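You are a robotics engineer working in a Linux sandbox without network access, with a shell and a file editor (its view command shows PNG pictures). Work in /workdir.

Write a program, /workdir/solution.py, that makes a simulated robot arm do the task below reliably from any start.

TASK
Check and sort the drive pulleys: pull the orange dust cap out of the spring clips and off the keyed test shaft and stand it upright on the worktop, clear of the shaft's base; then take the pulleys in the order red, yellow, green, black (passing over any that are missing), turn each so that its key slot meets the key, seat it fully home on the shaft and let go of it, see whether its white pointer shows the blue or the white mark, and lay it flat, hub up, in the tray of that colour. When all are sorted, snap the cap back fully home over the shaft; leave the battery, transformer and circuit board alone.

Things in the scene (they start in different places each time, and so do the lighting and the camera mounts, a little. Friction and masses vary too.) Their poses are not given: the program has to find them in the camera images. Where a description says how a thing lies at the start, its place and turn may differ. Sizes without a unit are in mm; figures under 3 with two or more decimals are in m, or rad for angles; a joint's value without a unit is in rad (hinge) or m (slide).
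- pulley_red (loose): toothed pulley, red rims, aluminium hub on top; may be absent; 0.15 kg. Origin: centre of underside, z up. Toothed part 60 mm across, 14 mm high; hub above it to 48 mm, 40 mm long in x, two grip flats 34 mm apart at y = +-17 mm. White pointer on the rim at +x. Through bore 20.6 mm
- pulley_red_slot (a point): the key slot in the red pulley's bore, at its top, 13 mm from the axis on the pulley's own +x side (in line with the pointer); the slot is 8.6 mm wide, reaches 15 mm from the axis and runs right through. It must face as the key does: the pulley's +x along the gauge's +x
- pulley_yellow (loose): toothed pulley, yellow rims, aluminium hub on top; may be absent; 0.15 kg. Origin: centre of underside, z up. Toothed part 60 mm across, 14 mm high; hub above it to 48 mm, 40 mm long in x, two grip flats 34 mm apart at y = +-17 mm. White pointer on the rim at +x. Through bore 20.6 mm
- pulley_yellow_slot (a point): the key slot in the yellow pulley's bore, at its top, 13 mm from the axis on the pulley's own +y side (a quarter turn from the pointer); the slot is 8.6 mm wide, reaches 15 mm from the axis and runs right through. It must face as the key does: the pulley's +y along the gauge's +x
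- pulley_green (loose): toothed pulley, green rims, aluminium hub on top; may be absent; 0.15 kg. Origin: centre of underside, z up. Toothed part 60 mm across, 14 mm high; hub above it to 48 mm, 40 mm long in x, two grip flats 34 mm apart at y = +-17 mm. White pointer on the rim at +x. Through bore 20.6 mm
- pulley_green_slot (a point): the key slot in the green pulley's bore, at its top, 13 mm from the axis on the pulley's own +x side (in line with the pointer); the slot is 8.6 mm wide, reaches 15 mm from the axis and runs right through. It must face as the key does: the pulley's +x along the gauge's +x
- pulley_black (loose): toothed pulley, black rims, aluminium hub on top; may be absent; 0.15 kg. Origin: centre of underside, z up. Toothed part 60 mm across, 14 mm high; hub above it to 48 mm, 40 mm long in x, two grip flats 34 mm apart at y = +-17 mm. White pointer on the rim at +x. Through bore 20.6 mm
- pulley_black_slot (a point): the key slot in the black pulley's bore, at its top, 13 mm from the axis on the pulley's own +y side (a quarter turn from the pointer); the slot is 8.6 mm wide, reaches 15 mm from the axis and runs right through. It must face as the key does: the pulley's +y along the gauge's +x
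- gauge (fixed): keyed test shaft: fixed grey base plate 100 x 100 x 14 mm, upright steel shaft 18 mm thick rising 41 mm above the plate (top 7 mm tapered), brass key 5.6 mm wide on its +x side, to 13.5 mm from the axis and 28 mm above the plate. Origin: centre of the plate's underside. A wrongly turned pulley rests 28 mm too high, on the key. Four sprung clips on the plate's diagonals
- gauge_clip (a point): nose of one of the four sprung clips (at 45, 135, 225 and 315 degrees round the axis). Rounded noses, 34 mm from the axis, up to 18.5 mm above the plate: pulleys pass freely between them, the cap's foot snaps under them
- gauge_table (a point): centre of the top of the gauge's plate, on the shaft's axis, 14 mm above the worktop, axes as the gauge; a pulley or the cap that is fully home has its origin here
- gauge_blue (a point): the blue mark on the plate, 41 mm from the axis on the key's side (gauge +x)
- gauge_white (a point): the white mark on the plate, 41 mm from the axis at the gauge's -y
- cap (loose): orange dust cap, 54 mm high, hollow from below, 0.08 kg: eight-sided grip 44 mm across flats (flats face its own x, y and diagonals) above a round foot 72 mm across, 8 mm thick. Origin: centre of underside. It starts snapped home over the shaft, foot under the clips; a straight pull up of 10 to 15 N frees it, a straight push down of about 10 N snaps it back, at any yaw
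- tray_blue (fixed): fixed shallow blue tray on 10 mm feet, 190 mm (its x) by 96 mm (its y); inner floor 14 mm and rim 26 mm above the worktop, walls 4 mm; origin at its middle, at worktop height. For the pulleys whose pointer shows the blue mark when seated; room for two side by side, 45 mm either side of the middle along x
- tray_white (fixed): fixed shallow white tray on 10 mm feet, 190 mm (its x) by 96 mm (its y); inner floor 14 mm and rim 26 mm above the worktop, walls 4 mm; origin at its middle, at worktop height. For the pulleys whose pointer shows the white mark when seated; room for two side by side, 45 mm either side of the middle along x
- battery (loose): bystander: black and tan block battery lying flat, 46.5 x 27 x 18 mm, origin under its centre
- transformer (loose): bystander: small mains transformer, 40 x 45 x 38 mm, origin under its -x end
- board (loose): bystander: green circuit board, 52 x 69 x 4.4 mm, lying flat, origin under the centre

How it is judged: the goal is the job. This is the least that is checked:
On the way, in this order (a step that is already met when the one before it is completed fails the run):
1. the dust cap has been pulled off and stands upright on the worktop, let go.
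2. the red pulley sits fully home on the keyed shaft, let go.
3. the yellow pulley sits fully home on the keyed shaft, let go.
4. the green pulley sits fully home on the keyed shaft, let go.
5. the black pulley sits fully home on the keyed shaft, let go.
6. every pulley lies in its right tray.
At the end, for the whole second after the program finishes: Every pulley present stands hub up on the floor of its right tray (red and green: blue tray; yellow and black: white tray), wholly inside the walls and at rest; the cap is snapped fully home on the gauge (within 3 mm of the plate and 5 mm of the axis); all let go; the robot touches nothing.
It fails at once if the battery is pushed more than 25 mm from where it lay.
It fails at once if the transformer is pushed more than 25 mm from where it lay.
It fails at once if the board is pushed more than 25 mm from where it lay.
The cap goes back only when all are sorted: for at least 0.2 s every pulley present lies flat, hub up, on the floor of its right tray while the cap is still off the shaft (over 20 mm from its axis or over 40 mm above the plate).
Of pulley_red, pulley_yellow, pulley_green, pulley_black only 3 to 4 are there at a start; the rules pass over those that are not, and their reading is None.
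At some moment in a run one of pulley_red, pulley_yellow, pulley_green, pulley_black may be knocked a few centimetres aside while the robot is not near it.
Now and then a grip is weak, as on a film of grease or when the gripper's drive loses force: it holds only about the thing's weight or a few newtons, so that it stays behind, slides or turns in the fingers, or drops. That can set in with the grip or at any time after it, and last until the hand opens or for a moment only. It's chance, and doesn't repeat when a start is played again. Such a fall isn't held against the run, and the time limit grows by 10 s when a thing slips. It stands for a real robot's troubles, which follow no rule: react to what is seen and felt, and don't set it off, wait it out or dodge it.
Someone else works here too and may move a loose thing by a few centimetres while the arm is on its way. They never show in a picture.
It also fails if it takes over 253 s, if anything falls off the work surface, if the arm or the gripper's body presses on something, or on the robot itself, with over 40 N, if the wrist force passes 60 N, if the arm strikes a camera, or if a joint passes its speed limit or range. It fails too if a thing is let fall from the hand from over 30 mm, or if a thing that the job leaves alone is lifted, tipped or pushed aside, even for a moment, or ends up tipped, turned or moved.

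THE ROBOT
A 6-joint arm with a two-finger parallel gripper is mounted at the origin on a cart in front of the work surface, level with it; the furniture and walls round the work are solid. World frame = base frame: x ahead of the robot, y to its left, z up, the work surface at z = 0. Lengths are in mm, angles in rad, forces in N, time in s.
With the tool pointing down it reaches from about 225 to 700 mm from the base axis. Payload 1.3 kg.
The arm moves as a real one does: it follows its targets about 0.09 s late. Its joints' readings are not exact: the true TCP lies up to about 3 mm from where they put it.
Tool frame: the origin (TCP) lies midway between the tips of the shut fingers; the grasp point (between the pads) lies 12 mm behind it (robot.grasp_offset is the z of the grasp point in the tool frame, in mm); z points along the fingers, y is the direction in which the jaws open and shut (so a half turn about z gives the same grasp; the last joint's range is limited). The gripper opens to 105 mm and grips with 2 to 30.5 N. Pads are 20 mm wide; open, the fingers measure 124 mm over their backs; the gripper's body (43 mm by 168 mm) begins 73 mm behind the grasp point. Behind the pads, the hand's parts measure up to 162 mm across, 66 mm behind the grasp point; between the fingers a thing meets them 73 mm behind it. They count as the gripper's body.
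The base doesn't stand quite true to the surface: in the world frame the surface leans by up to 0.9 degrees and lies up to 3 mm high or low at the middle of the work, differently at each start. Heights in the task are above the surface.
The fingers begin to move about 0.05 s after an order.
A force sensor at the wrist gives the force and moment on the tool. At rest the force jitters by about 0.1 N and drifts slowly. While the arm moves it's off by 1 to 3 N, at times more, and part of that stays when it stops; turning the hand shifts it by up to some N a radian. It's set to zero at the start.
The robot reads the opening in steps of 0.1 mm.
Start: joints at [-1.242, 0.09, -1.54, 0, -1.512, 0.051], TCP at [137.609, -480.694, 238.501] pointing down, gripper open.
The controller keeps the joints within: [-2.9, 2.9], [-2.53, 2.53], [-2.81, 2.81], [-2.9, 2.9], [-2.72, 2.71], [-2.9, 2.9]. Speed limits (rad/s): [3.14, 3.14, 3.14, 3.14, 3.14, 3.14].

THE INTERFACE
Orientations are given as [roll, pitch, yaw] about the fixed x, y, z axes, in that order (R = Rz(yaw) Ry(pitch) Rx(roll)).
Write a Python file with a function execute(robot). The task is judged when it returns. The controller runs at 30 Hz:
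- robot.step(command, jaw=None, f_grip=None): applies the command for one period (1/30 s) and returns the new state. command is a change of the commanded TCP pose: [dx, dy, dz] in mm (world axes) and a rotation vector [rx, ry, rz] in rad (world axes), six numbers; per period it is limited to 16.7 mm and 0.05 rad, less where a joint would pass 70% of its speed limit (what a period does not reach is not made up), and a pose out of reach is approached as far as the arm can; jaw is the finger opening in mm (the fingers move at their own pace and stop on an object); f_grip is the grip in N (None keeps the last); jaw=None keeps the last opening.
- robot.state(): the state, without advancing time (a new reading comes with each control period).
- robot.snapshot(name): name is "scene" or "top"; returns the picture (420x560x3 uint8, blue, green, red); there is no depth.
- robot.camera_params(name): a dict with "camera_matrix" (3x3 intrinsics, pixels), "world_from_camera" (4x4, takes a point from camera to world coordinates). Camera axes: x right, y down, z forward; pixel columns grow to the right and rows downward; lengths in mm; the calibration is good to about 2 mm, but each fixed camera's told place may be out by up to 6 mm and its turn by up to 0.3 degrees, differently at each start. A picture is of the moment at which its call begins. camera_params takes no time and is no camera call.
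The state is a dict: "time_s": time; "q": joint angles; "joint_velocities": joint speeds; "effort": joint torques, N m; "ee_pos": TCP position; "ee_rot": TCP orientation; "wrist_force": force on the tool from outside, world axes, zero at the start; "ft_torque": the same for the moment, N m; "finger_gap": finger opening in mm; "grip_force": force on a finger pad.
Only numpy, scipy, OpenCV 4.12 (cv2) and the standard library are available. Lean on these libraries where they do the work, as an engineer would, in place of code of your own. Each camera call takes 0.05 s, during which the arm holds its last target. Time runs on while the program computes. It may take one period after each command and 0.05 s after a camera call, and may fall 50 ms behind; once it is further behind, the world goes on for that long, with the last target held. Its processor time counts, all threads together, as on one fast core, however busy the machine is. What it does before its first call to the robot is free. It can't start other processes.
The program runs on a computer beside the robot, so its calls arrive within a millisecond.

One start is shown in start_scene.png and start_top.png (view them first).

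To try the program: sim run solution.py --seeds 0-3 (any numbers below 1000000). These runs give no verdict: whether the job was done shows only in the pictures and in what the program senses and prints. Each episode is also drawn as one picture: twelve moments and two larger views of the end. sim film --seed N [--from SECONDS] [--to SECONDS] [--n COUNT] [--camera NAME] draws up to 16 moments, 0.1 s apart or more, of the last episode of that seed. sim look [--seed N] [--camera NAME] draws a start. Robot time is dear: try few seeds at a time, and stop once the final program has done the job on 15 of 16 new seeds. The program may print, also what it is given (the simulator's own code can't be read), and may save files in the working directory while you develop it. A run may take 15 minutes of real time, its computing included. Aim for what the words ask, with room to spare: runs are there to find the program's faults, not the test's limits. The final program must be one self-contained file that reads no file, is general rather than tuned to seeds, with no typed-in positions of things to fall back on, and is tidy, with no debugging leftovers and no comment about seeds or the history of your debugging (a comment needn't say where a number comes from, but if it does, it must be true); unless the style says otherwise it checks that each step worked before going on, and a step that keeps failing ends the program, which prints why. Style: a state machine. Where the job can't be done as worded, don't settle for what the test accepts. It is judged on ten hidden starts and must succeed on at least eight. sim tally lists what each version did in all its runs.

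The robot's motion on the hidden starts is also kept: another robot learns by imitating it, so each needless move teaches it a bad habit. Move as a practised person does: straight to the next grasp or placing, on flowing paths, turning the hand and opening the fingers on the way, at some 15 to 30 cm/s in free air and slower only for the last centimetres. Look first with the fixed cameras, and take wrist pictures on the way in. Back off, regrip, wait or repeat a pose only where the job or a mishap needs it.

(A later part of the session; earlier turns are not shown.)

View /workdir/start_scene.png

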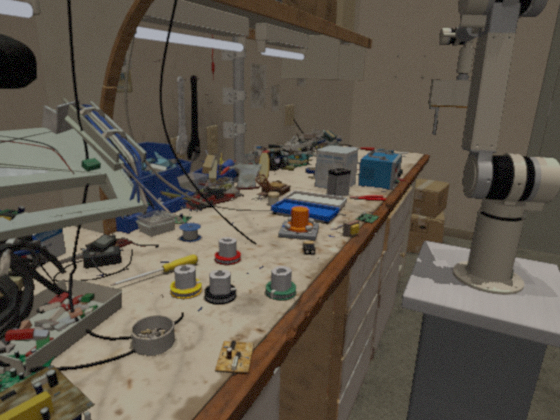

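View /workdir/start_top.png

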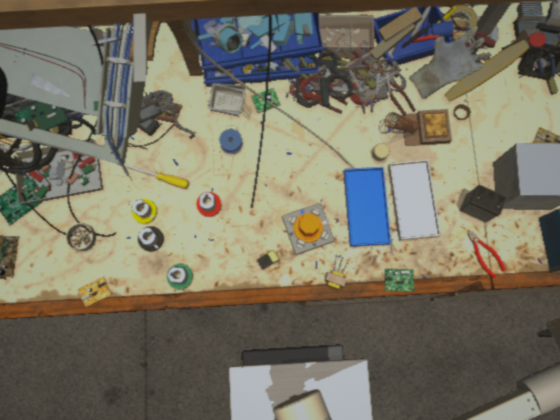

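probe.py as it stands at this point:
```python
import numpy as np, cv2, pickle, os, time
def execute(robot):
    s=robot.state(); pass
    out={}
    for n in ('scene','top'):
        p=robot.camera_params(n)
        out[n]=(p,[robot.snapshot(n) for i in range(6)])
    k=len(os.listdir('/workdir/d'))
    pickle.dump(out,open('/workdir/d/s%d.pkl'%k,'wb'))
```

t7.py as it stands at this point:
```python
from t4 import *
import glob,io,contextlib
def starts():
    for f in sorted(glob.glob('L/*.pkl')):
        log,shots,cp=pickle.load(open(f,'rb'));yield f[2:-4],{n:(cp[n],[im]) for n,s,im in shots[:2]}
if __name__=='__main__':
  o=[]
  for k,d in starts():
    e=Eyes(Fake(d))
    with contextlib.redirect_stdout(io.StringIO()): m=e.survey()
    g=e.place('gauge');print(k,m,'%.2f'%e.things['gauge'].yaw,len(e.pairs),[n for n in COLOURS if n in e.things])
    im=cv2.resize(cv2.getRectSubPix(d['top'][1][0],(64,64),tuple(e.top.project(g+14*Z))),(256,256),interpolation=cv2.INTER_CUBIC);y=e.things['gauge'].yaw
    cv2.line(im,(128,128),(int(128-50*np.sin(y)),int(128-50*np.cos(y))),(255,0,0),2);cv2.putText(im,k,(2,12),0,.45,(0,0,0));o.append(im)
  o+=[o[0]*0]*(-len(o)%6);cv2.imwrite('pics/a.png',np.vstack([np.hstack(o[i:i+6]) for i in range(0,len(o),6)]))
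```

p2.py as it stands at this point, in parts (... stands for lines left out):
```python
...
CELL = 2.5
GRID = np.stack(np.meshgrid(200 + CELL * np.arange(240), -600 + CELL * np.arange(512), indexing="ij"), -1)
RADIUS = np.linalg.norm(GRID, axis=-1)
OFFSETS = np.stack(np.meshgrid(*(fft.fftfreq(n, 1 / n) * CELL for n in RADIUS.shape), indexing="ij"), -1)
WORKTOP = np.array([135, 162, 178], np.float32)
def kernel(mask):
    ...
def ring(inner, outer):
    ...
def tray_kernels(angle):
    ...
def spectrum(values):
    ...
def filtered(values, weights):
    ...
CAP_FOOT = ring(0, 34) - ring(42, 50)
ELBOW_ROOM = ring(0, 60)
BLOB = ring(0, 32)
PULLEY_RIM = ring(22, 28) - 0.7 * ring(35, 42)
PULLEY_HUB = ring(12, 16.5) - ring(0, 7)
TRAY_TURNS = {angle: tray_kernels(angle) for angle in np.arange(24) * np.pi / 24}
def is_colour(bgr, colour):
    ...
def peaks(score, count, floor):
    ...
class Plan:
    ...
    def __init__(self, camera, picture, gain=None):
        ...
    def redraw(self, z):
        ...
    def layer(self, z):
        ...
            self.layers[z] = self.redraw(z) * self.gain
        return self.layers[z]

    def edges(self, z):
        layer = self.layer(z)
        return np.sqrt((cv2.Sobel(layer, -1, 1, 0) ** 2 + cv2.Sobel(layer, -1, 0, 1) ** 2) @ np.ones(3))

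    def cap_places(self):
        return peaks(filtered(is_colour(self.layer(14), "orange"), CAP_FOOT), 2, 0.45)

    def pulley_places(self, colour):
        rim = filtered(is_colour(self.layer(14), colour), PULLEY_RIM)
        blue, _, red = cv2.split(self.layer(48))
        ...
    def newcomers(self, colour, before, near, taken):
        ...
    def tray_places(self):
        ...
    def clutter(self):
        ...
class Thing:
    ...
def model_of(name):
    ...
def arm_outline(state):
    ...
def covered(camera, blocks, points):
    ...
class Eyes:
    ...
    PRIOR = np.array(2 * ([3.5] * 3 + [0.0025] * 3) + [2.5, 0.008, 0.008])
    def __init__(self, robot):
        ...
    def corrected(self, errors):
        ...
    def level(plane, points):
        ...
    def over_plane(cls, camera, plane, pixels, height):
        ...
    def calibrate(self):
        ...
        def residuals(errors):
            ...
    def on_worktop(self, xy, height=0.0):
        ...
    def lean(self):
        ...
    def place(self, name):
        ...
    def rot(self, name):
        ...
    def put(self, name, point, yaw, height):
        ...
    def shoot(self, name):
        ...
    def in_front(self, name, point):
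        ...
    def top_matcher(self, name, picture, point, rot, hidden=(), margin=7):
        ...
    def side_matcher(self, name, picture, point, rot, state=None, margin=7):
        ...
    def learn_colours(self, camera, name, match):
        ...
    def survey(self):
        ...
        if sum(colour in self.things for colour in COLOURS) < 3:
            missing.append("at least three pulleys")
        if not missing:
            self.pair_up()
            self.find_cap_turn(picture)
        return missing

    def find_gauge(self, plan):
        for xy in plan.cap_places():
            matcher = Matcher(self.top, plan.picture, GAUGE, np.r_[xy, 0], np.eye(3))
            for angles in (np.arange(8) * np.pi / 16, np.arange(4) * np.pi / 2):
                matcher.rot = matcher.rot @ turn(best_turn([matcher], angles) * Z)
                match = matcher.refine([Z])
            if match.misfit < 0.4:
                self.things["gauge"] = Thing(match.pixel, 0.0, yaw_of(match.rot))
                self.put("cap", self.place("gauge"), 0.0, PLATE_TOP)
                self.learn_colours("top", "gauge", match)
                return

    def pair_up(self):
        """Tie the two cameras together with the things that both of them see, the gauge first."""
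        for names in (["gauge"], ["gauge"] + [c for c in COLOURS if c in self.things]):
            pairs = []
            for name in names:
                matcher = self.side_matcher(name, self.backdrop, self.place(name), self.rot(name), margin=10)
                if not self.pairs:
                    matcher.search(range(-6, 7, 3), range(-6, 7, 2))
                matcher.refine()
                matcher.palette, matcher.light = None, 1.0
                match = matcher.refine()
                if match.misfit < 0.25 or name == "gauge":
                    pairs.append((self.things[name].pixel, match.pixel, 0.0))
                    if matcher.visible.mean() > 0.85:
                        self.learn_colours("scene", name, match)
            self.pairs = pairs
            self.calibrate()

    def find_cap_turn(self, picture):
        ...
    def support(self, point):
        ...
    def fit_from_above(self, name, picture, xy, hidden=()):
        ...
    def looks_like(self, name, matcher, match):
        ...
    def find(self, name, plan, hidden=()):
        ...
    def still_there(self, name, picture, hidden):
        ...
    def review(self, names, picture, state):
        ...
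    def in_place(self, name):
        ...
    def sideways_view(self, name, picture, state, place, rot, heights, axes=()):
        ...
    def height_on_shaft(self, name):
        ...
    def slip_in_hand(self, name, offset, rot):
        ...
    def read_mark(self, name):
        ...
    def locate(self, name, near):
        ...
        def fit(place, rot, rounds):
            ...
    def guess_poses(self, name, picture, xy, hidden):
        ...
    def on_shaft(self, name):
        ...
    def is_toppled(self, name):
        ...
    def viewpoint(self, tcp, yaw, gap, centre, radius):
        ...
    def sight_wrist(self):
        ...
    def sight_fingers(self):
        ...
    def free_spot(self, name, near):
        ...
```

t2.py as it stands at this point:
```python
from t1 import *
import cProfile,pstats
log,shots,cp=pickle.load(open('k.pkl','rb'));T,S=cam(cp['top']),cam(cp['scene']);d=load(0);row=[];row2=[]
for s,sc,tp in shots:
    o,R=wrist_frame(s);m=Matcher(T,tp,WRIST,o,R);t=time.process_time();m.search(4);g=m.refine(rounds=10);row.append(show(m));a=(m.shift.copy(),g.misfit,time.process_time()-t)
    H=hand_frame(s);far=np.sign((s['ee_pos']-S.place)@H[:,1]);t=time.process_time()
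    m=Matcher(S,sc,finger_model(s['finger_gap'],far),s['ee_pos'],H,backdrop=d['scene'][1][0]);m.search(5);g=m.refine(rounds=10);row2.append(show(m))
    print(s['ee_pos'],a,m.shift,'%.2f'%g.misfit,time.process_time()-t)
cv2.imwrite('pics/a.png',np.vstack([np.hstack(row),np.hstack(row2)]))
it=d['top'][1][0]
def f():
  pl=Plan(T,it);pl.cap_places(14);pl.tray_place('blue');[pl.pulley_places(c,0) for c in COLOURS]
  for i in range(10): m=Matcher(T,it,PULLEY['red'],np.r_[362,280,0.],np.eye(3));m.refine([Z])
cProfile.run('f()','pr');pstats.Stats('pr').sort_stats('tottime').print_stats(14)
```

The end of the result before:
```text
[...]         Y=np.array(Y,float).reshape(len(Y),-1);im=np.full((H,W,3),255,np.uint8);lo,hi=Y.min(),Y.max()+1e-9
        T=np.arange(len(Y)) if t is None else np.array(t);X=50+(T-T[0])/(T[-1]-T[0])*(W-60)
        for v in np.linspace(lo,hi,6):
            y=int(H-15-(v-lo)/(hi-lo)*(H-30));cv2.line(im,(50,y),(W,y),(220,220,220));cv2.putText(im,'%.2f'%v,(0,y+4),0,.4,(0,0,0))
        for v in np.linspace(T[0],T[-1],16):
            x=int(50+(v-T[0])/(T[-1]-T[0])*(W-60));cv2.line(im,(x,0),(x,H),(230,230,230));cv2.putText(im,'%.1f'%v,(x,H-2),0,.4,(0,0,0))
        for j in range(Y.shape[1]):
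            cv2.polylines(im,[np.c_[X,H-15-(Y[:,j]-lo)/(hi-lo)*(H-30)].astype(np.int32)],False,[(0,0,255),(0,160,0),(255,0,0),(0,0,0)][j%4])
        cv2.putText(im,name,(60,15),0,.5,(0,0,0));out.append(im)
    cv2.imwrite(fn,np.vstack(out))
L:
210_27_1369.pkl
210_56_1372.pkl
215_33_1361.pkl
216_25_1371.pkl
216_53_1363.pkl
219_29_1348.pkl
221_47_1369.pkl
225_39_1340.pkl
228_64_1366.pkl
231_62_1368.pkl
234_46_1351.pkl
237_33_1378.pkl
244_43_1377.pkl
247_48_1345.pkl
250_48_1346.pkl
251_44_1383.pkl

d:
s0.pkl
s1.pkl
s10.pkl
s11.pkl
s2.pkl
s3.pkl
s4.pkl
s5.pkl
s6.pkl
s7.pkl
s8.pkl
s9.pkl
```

```bash
cd /workdir; export OPENBLAS_NUM_THREADS=1; cat > e.py <<'E'
from ed import *
s=open('p2.py').read()
s=between(s,"    def find_gauge(self, plan):","    def pair_up(self):",'''    def find_gauge(self, plan):
        """Fit the square plate under the cap; the side that bears the blue mark is the key's."""
        for xy in plan.cap_places():
            matcher = Matcher(self.top, plan.picture, GAUGE, np.r_[xy, 0], np.eye(3))
            matcher.rot = turn(best_turn([matcher], np.arange(8) * np.pi / 16) * Z)
            matcher.refine([Z])
            sides = [matcher.rot @ turn(k * np.pi / 2 * Z) for k in range(4)]
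            marks = [self.top.project(matcher.origin + side @ (41, 0, PLATE_TOP)) + matcher.shift for side in sides]
            print("      blueness", np.round([plan.blueness(pixel) for pixel in marks], 2))  # DEV
            matcher.rot = sides[np.argmax([plan.blueness(pixel) for pixel in marks])]
            match = matcher.refine([Z])
            print("      gauge %.2f" % match.misfit)  # DEV
            if match.misfit < 0.4:
                self.things["gauge"] = Thing(match.pixel, 0.0, yaw_of(match.rot))
                self.put("cap", self.place("gauge"), 0.0, PLATE_TOP)
                self.learn_colours("top", "gauge", match)
                return

''')
s=rep(s,'''    def cap_places(self):''','''    def blueness(self, pixel):
        """How blue the bluest spot next to this pixel is, whatever the light on it."""
        blue, _, red = cv2.split(cv2.getRectSubPix(self.picture, (3, 3), pixel.tolist()) * self.gain)
        return ((blue - red) / (blue + red + 20)).max()

    def cap_places(self):''')
open('p2.py','w').write(s)
E
cat ed.py; python3 e.py; sed -i 's/range(6)/range(1)/' probe.py; sim run probe.py --seeds 200-229 | tail -3; ls d | wc -l
cat > t8.py <<'E'
from t7 import *
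import os
def alls():
    yield from starts()
    for i in range(len(os.listdir('d'))): yield 's%d'%i,load(i)
if __name__=='__main__':
  o=[]
  for k,d in alls():
    e=Eyes(Fake(d));b=io.StringIO()
    with contextlib.redirect_stdout(b): m=e.survey()
    L=[l.strip() for l in b.getvalue().split('\n') if 'gauge' in l or 'bluen' in l]
    if m: print(k,m,b.getvalue());continue
    g=e.place('gauge');print(k,m,'%.2f'%e.things['gauge'].yaw,len(e.pairs),''.join(n[0] for n in COLOURS if n in e.things),*L,np.abs(e.errors).max().round(1))
    im=cv2.resize(cv2.getRectSubPix(d['top'][1][0],(64,64),tuple(e.top.project(g+14*Z))),(192,192),interpolation=cv2.INTER_CUBIC);y=e.things['gauge'].yaw
    c=e.top.project(g+14*Z);P=lambda p:((e.top.project(p)-c)*3+95.5).round().astype(np.int32)
    cv2.polylines(im,[P(g+at_height(rectangle(-50,50,-50,50),14)@e.rot('gauge').T)],True,(0,0,255))
    cv2.polylines(im,[P(g+at_height(circle(22/np.cos(np.pi/8),8,np.pi/8),68)@e.rot('cap').T)],True,(0,0,0))
    cv2.line(im,(96,96),tuple(P(g+e.rot('gauge')@(30,0,14)).tolist()),(255,0,0),1);cv2.putText(im,k,(2,12),0,.45,(0,0,0));o.append(im)
  o+=[o[0]*0]*(-len(o)%10);cv2.imwrite('pics/a.png',np.vstack([np.hstack(o[i:i+10]) for i in range(0,len(o),10)]))
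E
python3 t8.py
```

View /workdir/pics/a.png

```text
def rep(s,a,b):
    assert a in s,a
    return s.replace(a,b)
def between(s,a,b,new):
    i=s.index(a);j=s.index(b,i);return s[:i]+new+s[j:]
seed 229: ran (1.4 s)
  peaks (forces smoothed over 0.04 s; joint_speed as a share of its limit): {'wrist_N': 0.01, 'joint_speed': 0.0}
30 run
42
210_27_1369 [] -0.18 5 rygb blueness [-0.05 -0.05  0.    0.42] gauge 0.08 0.8
210_56_1372 [] -0.32 5 rygb blueness [-0.    0.01 -0.07  0.53] gauge 0.13 0.6
215_33_1361 [] 0.07 5 rygb blueness [ 0.41 -0.02 -0.02 -0.07] gauge 0.04 1.1
216_25_1371 [] -0.33 5 rygb blueness [-0.    0.   -0.06  0.52] gauge 0.21 1.6
216_53_1363 [] -0.33 5 rygb blueness [-0.05 -0.06  0.03  0.43] gauge 0.07 0.4
219_29_1348 [] 0.01 4 rgb blueness [ 0.32 -0.08 -0.07 -0.09] gauge 0.12 0.9
221_47_1369 [] 0.22 5 rygb blueness [ 0.42 -0.   -0.   -0.01] gauge 0.13 1.0
225_39_1340 [] -0.22 5 rygb blueness [-0.01 -0.01 -0.02  0.54] gauge 0.06 1.3
228_64_1366 [] 0.02 4 rygb blueness [ 0.5  -0.02 -0.03 -0.06] gauge 0.24 0.9
231_62_1368 [] -0.10 4 rgb blueness [-0.05 -0.06 -0.07  0.3 ] gauge 0.16 0.9
234_46_1351 [] -0.39 5 rygb blueness [-0.02 -0.01 -0.06  0.49] gauge 0.08 1.4
237_33_1378 [] -0.28 5 rygb blueness [-0.04 -0.04 -0.06  0.35] gauge 0.06 0.8
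244_43_1377 [] 0.12 5 rygb blueness [ 0.44 -0.02 -0.02 -0.  ] gauge 0.06 1.0
247_48_1345 [] -0.34 4 ryg blueness [-0.05 -0.04 -0.03  0.43] gauge 0.06 1.0
250_48_1346 [] 0.28 4 rygb blueness [ 0.55  0.01  0.01 -0.07] gauge 0.09 1.1
251_44_1383 [] -0.33 5 rygb blueness [-0.04 -0.03 -0.04  0.33] gauge 0.13 0.8
s0 [] -0.39 5 rygb blueness [-0.03 -0.02 -0.06  0.49] gauge 0.08 1.4
s1 [] 0.28 5 rygb blueness [ 0.56  0.01  0.01 -0.07] gauge 0.09 0.7
s2 [] 0.07 5 rygb blueness [ 0.41 -0.02 -0.02 -0.07] gauge 0.04 1.1
s3 [] -0.33 5 rygb blueness [-0.   -0.   -0.06  0.52] gauge 0.21 1.6
s4 [] -0.34 4 ryg blueness [-0.05 -0.04 -0.03  0.42] gauge 0.06 1.0
s5 [] -0.18 5 rygb blueness [-0.05 -0.05  0.    0.41] gauge 0.08 0.8
s6 [] -0.10 4 rgb blueness [-0.05 -0.05 -0.05  0.33] gauge 0.08 0.8
s7 [] -0.21 5 rygb blueness [-0.01 -0.01 -0.02  0.54] gauge 0.06 1.2
s8 [] -0.33 5 rygb blueness [-0.05 -0.05  0.03  0.44] gauge 0.07 0.4
s9 [] -0.28 5 rygb blueness [-0.04 -0.04 -0.06  0.35] gauge 0.06 0.8
s10 [] 0.23 5 rygb blueness [ 0.41 -0.   -0.   -0.01] gauge 0.13 1.0
s11 [] -0.16 4 ygb blueness [-0.   -0.   -0.07  0.57] gauge 0.18 0.4
s12 [] 0.15 4 ryg blueness [ 0.46 -0.01 -0.01 -0.09] gauge 0.08 0.9
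s13 [] 0.07 4 ryg blueness [ 0.4  -0.04 -0.04 -0.05] gauge 0.07 0.7
s14 [] -0.26 5 rygb blueness [-0.02 -0.02 -0.01  0.5 ] gauge 0.05 1.2
s15 [] 0.33 5 rygb blueness [ 0.5  -0.02 -0.02 -0.08] gauge 0.09 0.8
s16 [] -0.21 5 rygb blueness [-0.01 -0.01 -0.05  0.48] gauge 0.12 0.8
s17 [] -0.25 5 rygb blueness [-0.02 -0.01 -0.07  0.42] gauge 0.15 0.5
s18 [] -0.13 5 rygb blueness [-0.06 -0.03 -0.09  0.34] gauge 0.20 0.7
s19 [] 0.07 4 rgb blueness [ 0.51 -0.02 -0.01 -0.02] gauge 0.21 1.1
s20 [] -0.39 5 rygb blueness [-0.03 -0.02 -0.07  0.37] gauge 0.11 0.7
s21 [] 0.04 5 rygb blueness [ 0.52 -0.01 -0.01  0.  ] gauge 0.06 0.8
s22 [] -0.22 4 ryb blueness [-0.01 -0.01  0.04  0.46] gauge 0.06 1.2
s23 [] 0.13 4 ryg blueness [ 0.51 -0.01 -0.01 -0.08] gauge 0.10 0.3
s24 [] 0.23 4 ryb blueness [ 0.31 -0.04 -0.04 -0.07] gauge 0.18 0.8
s25 [] -0.09 4 ryb blueness [ 0.35 -0.03 -0.03  0.01] gauge 0.11 1.1
s26 [] 0.32 4 ygb blueness [ 0.35 -0.04 -0.04  0.  ] gauge 0.09 0.8
s27 [] 0.28 4 rgb blueness [ 0.41 -0.01 -0.01 -0.04] gauge 0.22 0.5
s28 [] 0.09 4 ygb blueness [ 0.51 -0.01  0.   -0.06] gauge 0.10 0.6
s29 [] 0.13 4 rgb blueness [ 0.48 -0.02 -0.02 -0.03] gauge 0.04 0.6
s30 [] 0.11 4 rgb blueness [ 0.54 -0.01  0.   -0.02] gauge 0.14 0.8
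s31 [] -0.29 5 rygb blueness [-0.1  -0.09 -0.04  0.21] gauge 0.10 0.8
s32 [] 0.33 5 rygb blueness [ 0.33 -0.04 -0.04 -0.06] gauge 0.15 1.6
s33 [] 0.14 4 ygb blueness [ 0.33 -0.05 -0.04 -0.04] gauge 0.04 0.8
s34 [] 0.30 5 rygb blueness [ 0.32 -0.05 -0.04 -0.01] gauge 0.06 0.7
s35 [] -0.35 5 rygb blueness [-0.02 -0.02 -0.06  0.45] gauge 0.20 0.6
s36 [] -0.31 5 rygb blueness [-0.04 -0.04 -0.01  0.35] gauge 0.12 0.9
s37 [] 0.07 4 ryg blueness [ 0.44 -0.01 -0.01  0.03] gauge 0.05 0.7
s38 [] 0.26 4 ryg blueness [ 0.36 -0.03 -0.03 -0.01] gauge 0.07 0.9
s39 [] -0.11 5 rygb blueness [-0.05 -0.04 -0.07  0.37] gauge 0.09 0.9
s40 [] -0.01 4 ryb blueness [ 0.34 -0.03 -0.03 -0.02] gauge 0.18 0.7
s41 [] -0.15 5 rygb blueness [-0.04 -0.03 -0.06  0.41] gauge 0.11 1.0
```

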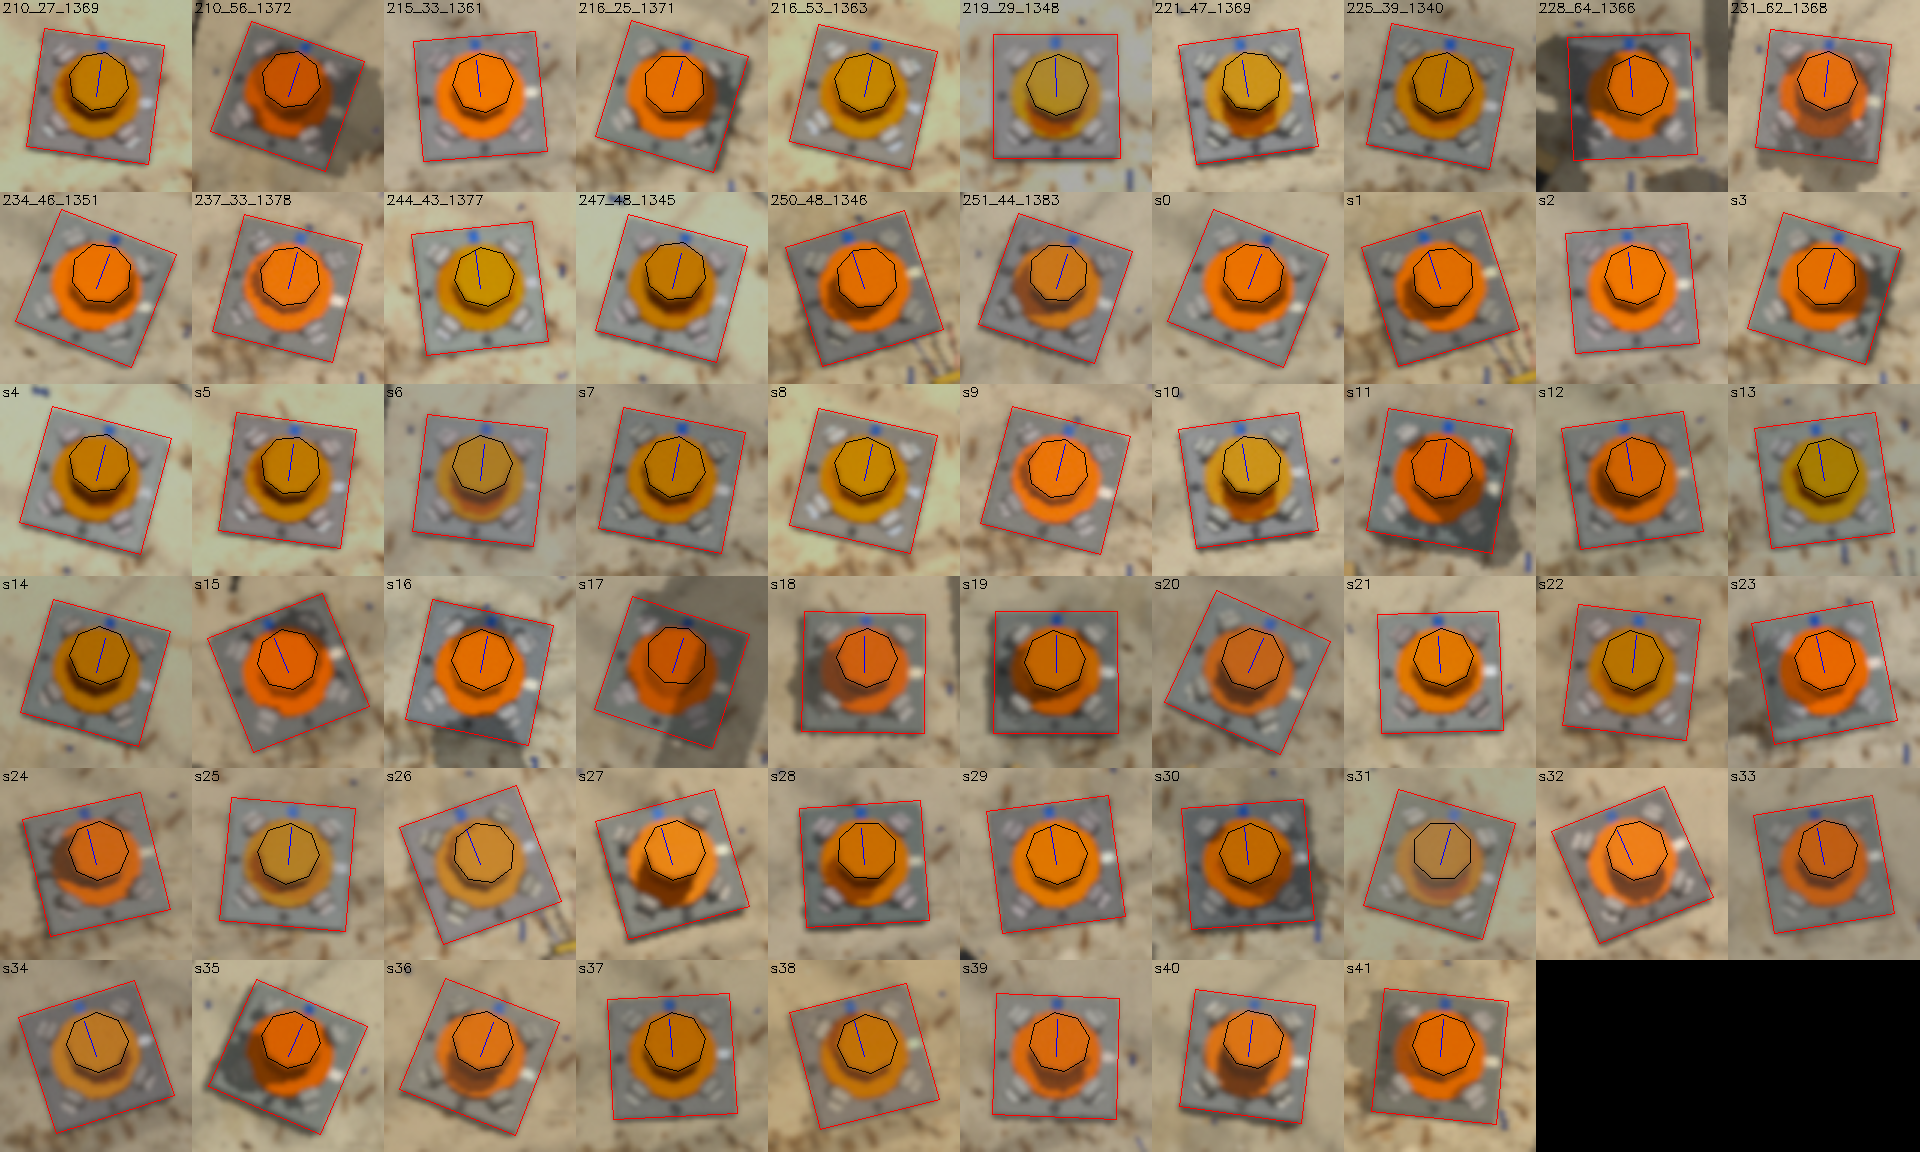

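```bash
cd /workdir; export OPENBLAS_NUM_THREADS=1; cat > t9.py <<'E'
from t8 import *
o=[]
for k,d in alls():
    if not(k[0]=='s' and int(k[1:])>11 or k in('228_64_1366','210_56_1372','231_62_1368','219_29_1348','244_43_1377','251_44_1383')): continue
    e=Eyes(Fake(d));b=io.StringIO()
    with contextlib.redirect_stdout(b): m=e.survey()
    fits=[l.split()[-2] for l in b.getvalue().split('\n') if 'fit' in l and 'True' in l]
    im=d['top'][1][0];x0,y0,w,h=110,75,340,190;S=1.45
    im=cv2.resize(im[y0:y0+h,x0:x0+w],None,fx=S,fy=S,interpolation=cv2.INTER_CUBIC)
    P=lambda p:((e.top.project(p)-(x0,y0)+.5)*S-.5).round().astype(np.int32)
    for n in e.things:
        if n in COLOURS: cv2.line(im,tuple(P(e.place(n)+e.rot(n)@(32,0,14)).tolist()),tuple(P(e.place(n)+e.rot(n)@(55,0,14)).tolist()),(255,0,255),1)
        if 'tray' in n: cv2.polylines(im,[P(e.place(n)+at_height(rectangle(-95,95,-48,48),26)@e.rot(n).T)],True,(0,0,255))
    s=e.free_spot('cap',e.place('gauge'));cv2.polylines(im,[P(at_height(s+circle(36),0))],True,(0,100,255),2)
    e.put('cap',s,0,0);n=[c for c in COLOURS if c in e.things][0]
    s2=e.free_spot(n,e.place('gauge'));cv2.polylines(im,[P(at_height(s2+circle(30),0))],True,(255,0,0),1)
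    print(k,*fits,s,s2,np.linalg.norm(s-s2).round())
    cv2.putText(im,k,(2,12),0,.45,(0,0,0));o.append(im)
for f,oo in(('a',o[:20]),('b',o[20:])):
  oo+=[oo[0]*0]*(-len(oo)%4);cv2.imwrite(f'pics/{f}.png',np.vstack([np.hstack(oo[i:i+4]) for i in range(0,len(oo),4)]))
E
python3 t9.py
```

View /workdir/pics/a.png

View /workdir/pics/b.png

```text
210_56_1372 0.06 0.09 0.07 0.04 [425.  -17.5] [650. -90.] 236.0
219_29_1348 0.05 0.08 0.05 [555.   17.5] [632.5 -75. ] 121.0
228_64_1366 0.10 0.19 0.12 0.07 [560. -55.] [530. 175.] 232.0
231_62_1368 0.07 0.06 0.04 [645.  -22.5] [407.5 -67.5] 242.0
244_43_1377 0.04 0.07 0.05 0.05 [572.5 -30. ] [555.  152.5] 183.0
251_44_1383 0.10 0.09 0.11 0.07 [432.5  15. ] [645.  -92.5] 238.0
s12 0.05 0.10 0.04 [597.5  -7.5] [460.   92.5] 170.0
s13 0.07 0.09 0.08 [550. -30.] [392.5 145. ] 235.0
s14 0.07 0.09 0.09 0.08 [450.  -12.5] [ 670.  -107.5] 240.0
s15 0.11 0.18 0.15 0.06 [507.5 -52.5] [575. 160.] 223.0
s16 0.10 0.10 0.07 0.05 [572.5 -40. ] [537.5 307.5] 349.0
s17 0.09 0.11 0.07 0.04 [437.5  42.5] [652.5 -72.5] 244.0
s18 0.12 0.16 0.08 0.05 [610.  -62.5] [385. -30.] 227.0
s19 0.09 0.09 0.05 [465.  -52.5] [527.5 162.5] 224.0
s20 0.09 0.10 0.07 0.03 [577.5 -70. ] [390.  102.5] 255.0
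s21 0.05 0.06 0.05 0.05 [420.  -42.5] [655. -10.] 237.0
s22 0.06 0.06 0.03 [560.  -5.] [472.5 127.5] 159.0
s23 0.09 0.12 0.07 [560.    2.5] [650. -75.] 119.0
s24 0.06 0.24 0.05 [590. -20.] [462.5 100. ] 175.0
s25 0.07 0.06 0.02 [550.  15.] [395.  -77.5] 181.0
s26 0.05 0.06 0.05 [540.   5.] [622.5 -82.5] 120.0
s27 0.10 0.12 0.07 [615.   -2.5] [392.5  65. ] 233.0
s28 0.09 0.07 0.05 [617.5 -57.5] [425. 230.] 346.0
s29 0.06 0.09 0.05 [545.   22.5] [412.5 152.5] 186.0
s30 0.07 0.07 0.05 [545.   -2.5] [582.5 147.5] 155.0
s31 0.07 0.06 0.06 0.04 [600.  -47.5] [382.5  30. ] 231.0
s32 0.08 0.13 0.05 0.04 [610.  -22.5] [592.5 147.5] 171.0
s33 0.08 0.08 0.06 [645.  -17.5] [412.5 -65. ] 237.0
s34 0.06 0.05 0.09 0.04 [595.    2.5] [467.5 127.5] 179.0
s35 0.07 0.19 0.09 0.05 [642.5 -67.5] [407.5 -20. ] 240.0
s36 0.05 0.10 0.06 0.05 [612.5 -60. ] [592.5 162.5] 223.0
s37 0.06 0.07 0.08 [607.5 -55. ] [555.  157.5] 219.0
s38 0.05 0.08 0.05 [600. -15.] [445.   92.5] 189.0
s39 0.08 0.09 0.08 0.03 [595.  -67.5] [587.5 140. ] 208.0
s40 0.12 0.16 0.07 [440. -40.] [582.5 147.5] 236.0
s41 0.08 0.10 0.11 0.03 [545. -15.] [455. 110.] 154.0
```

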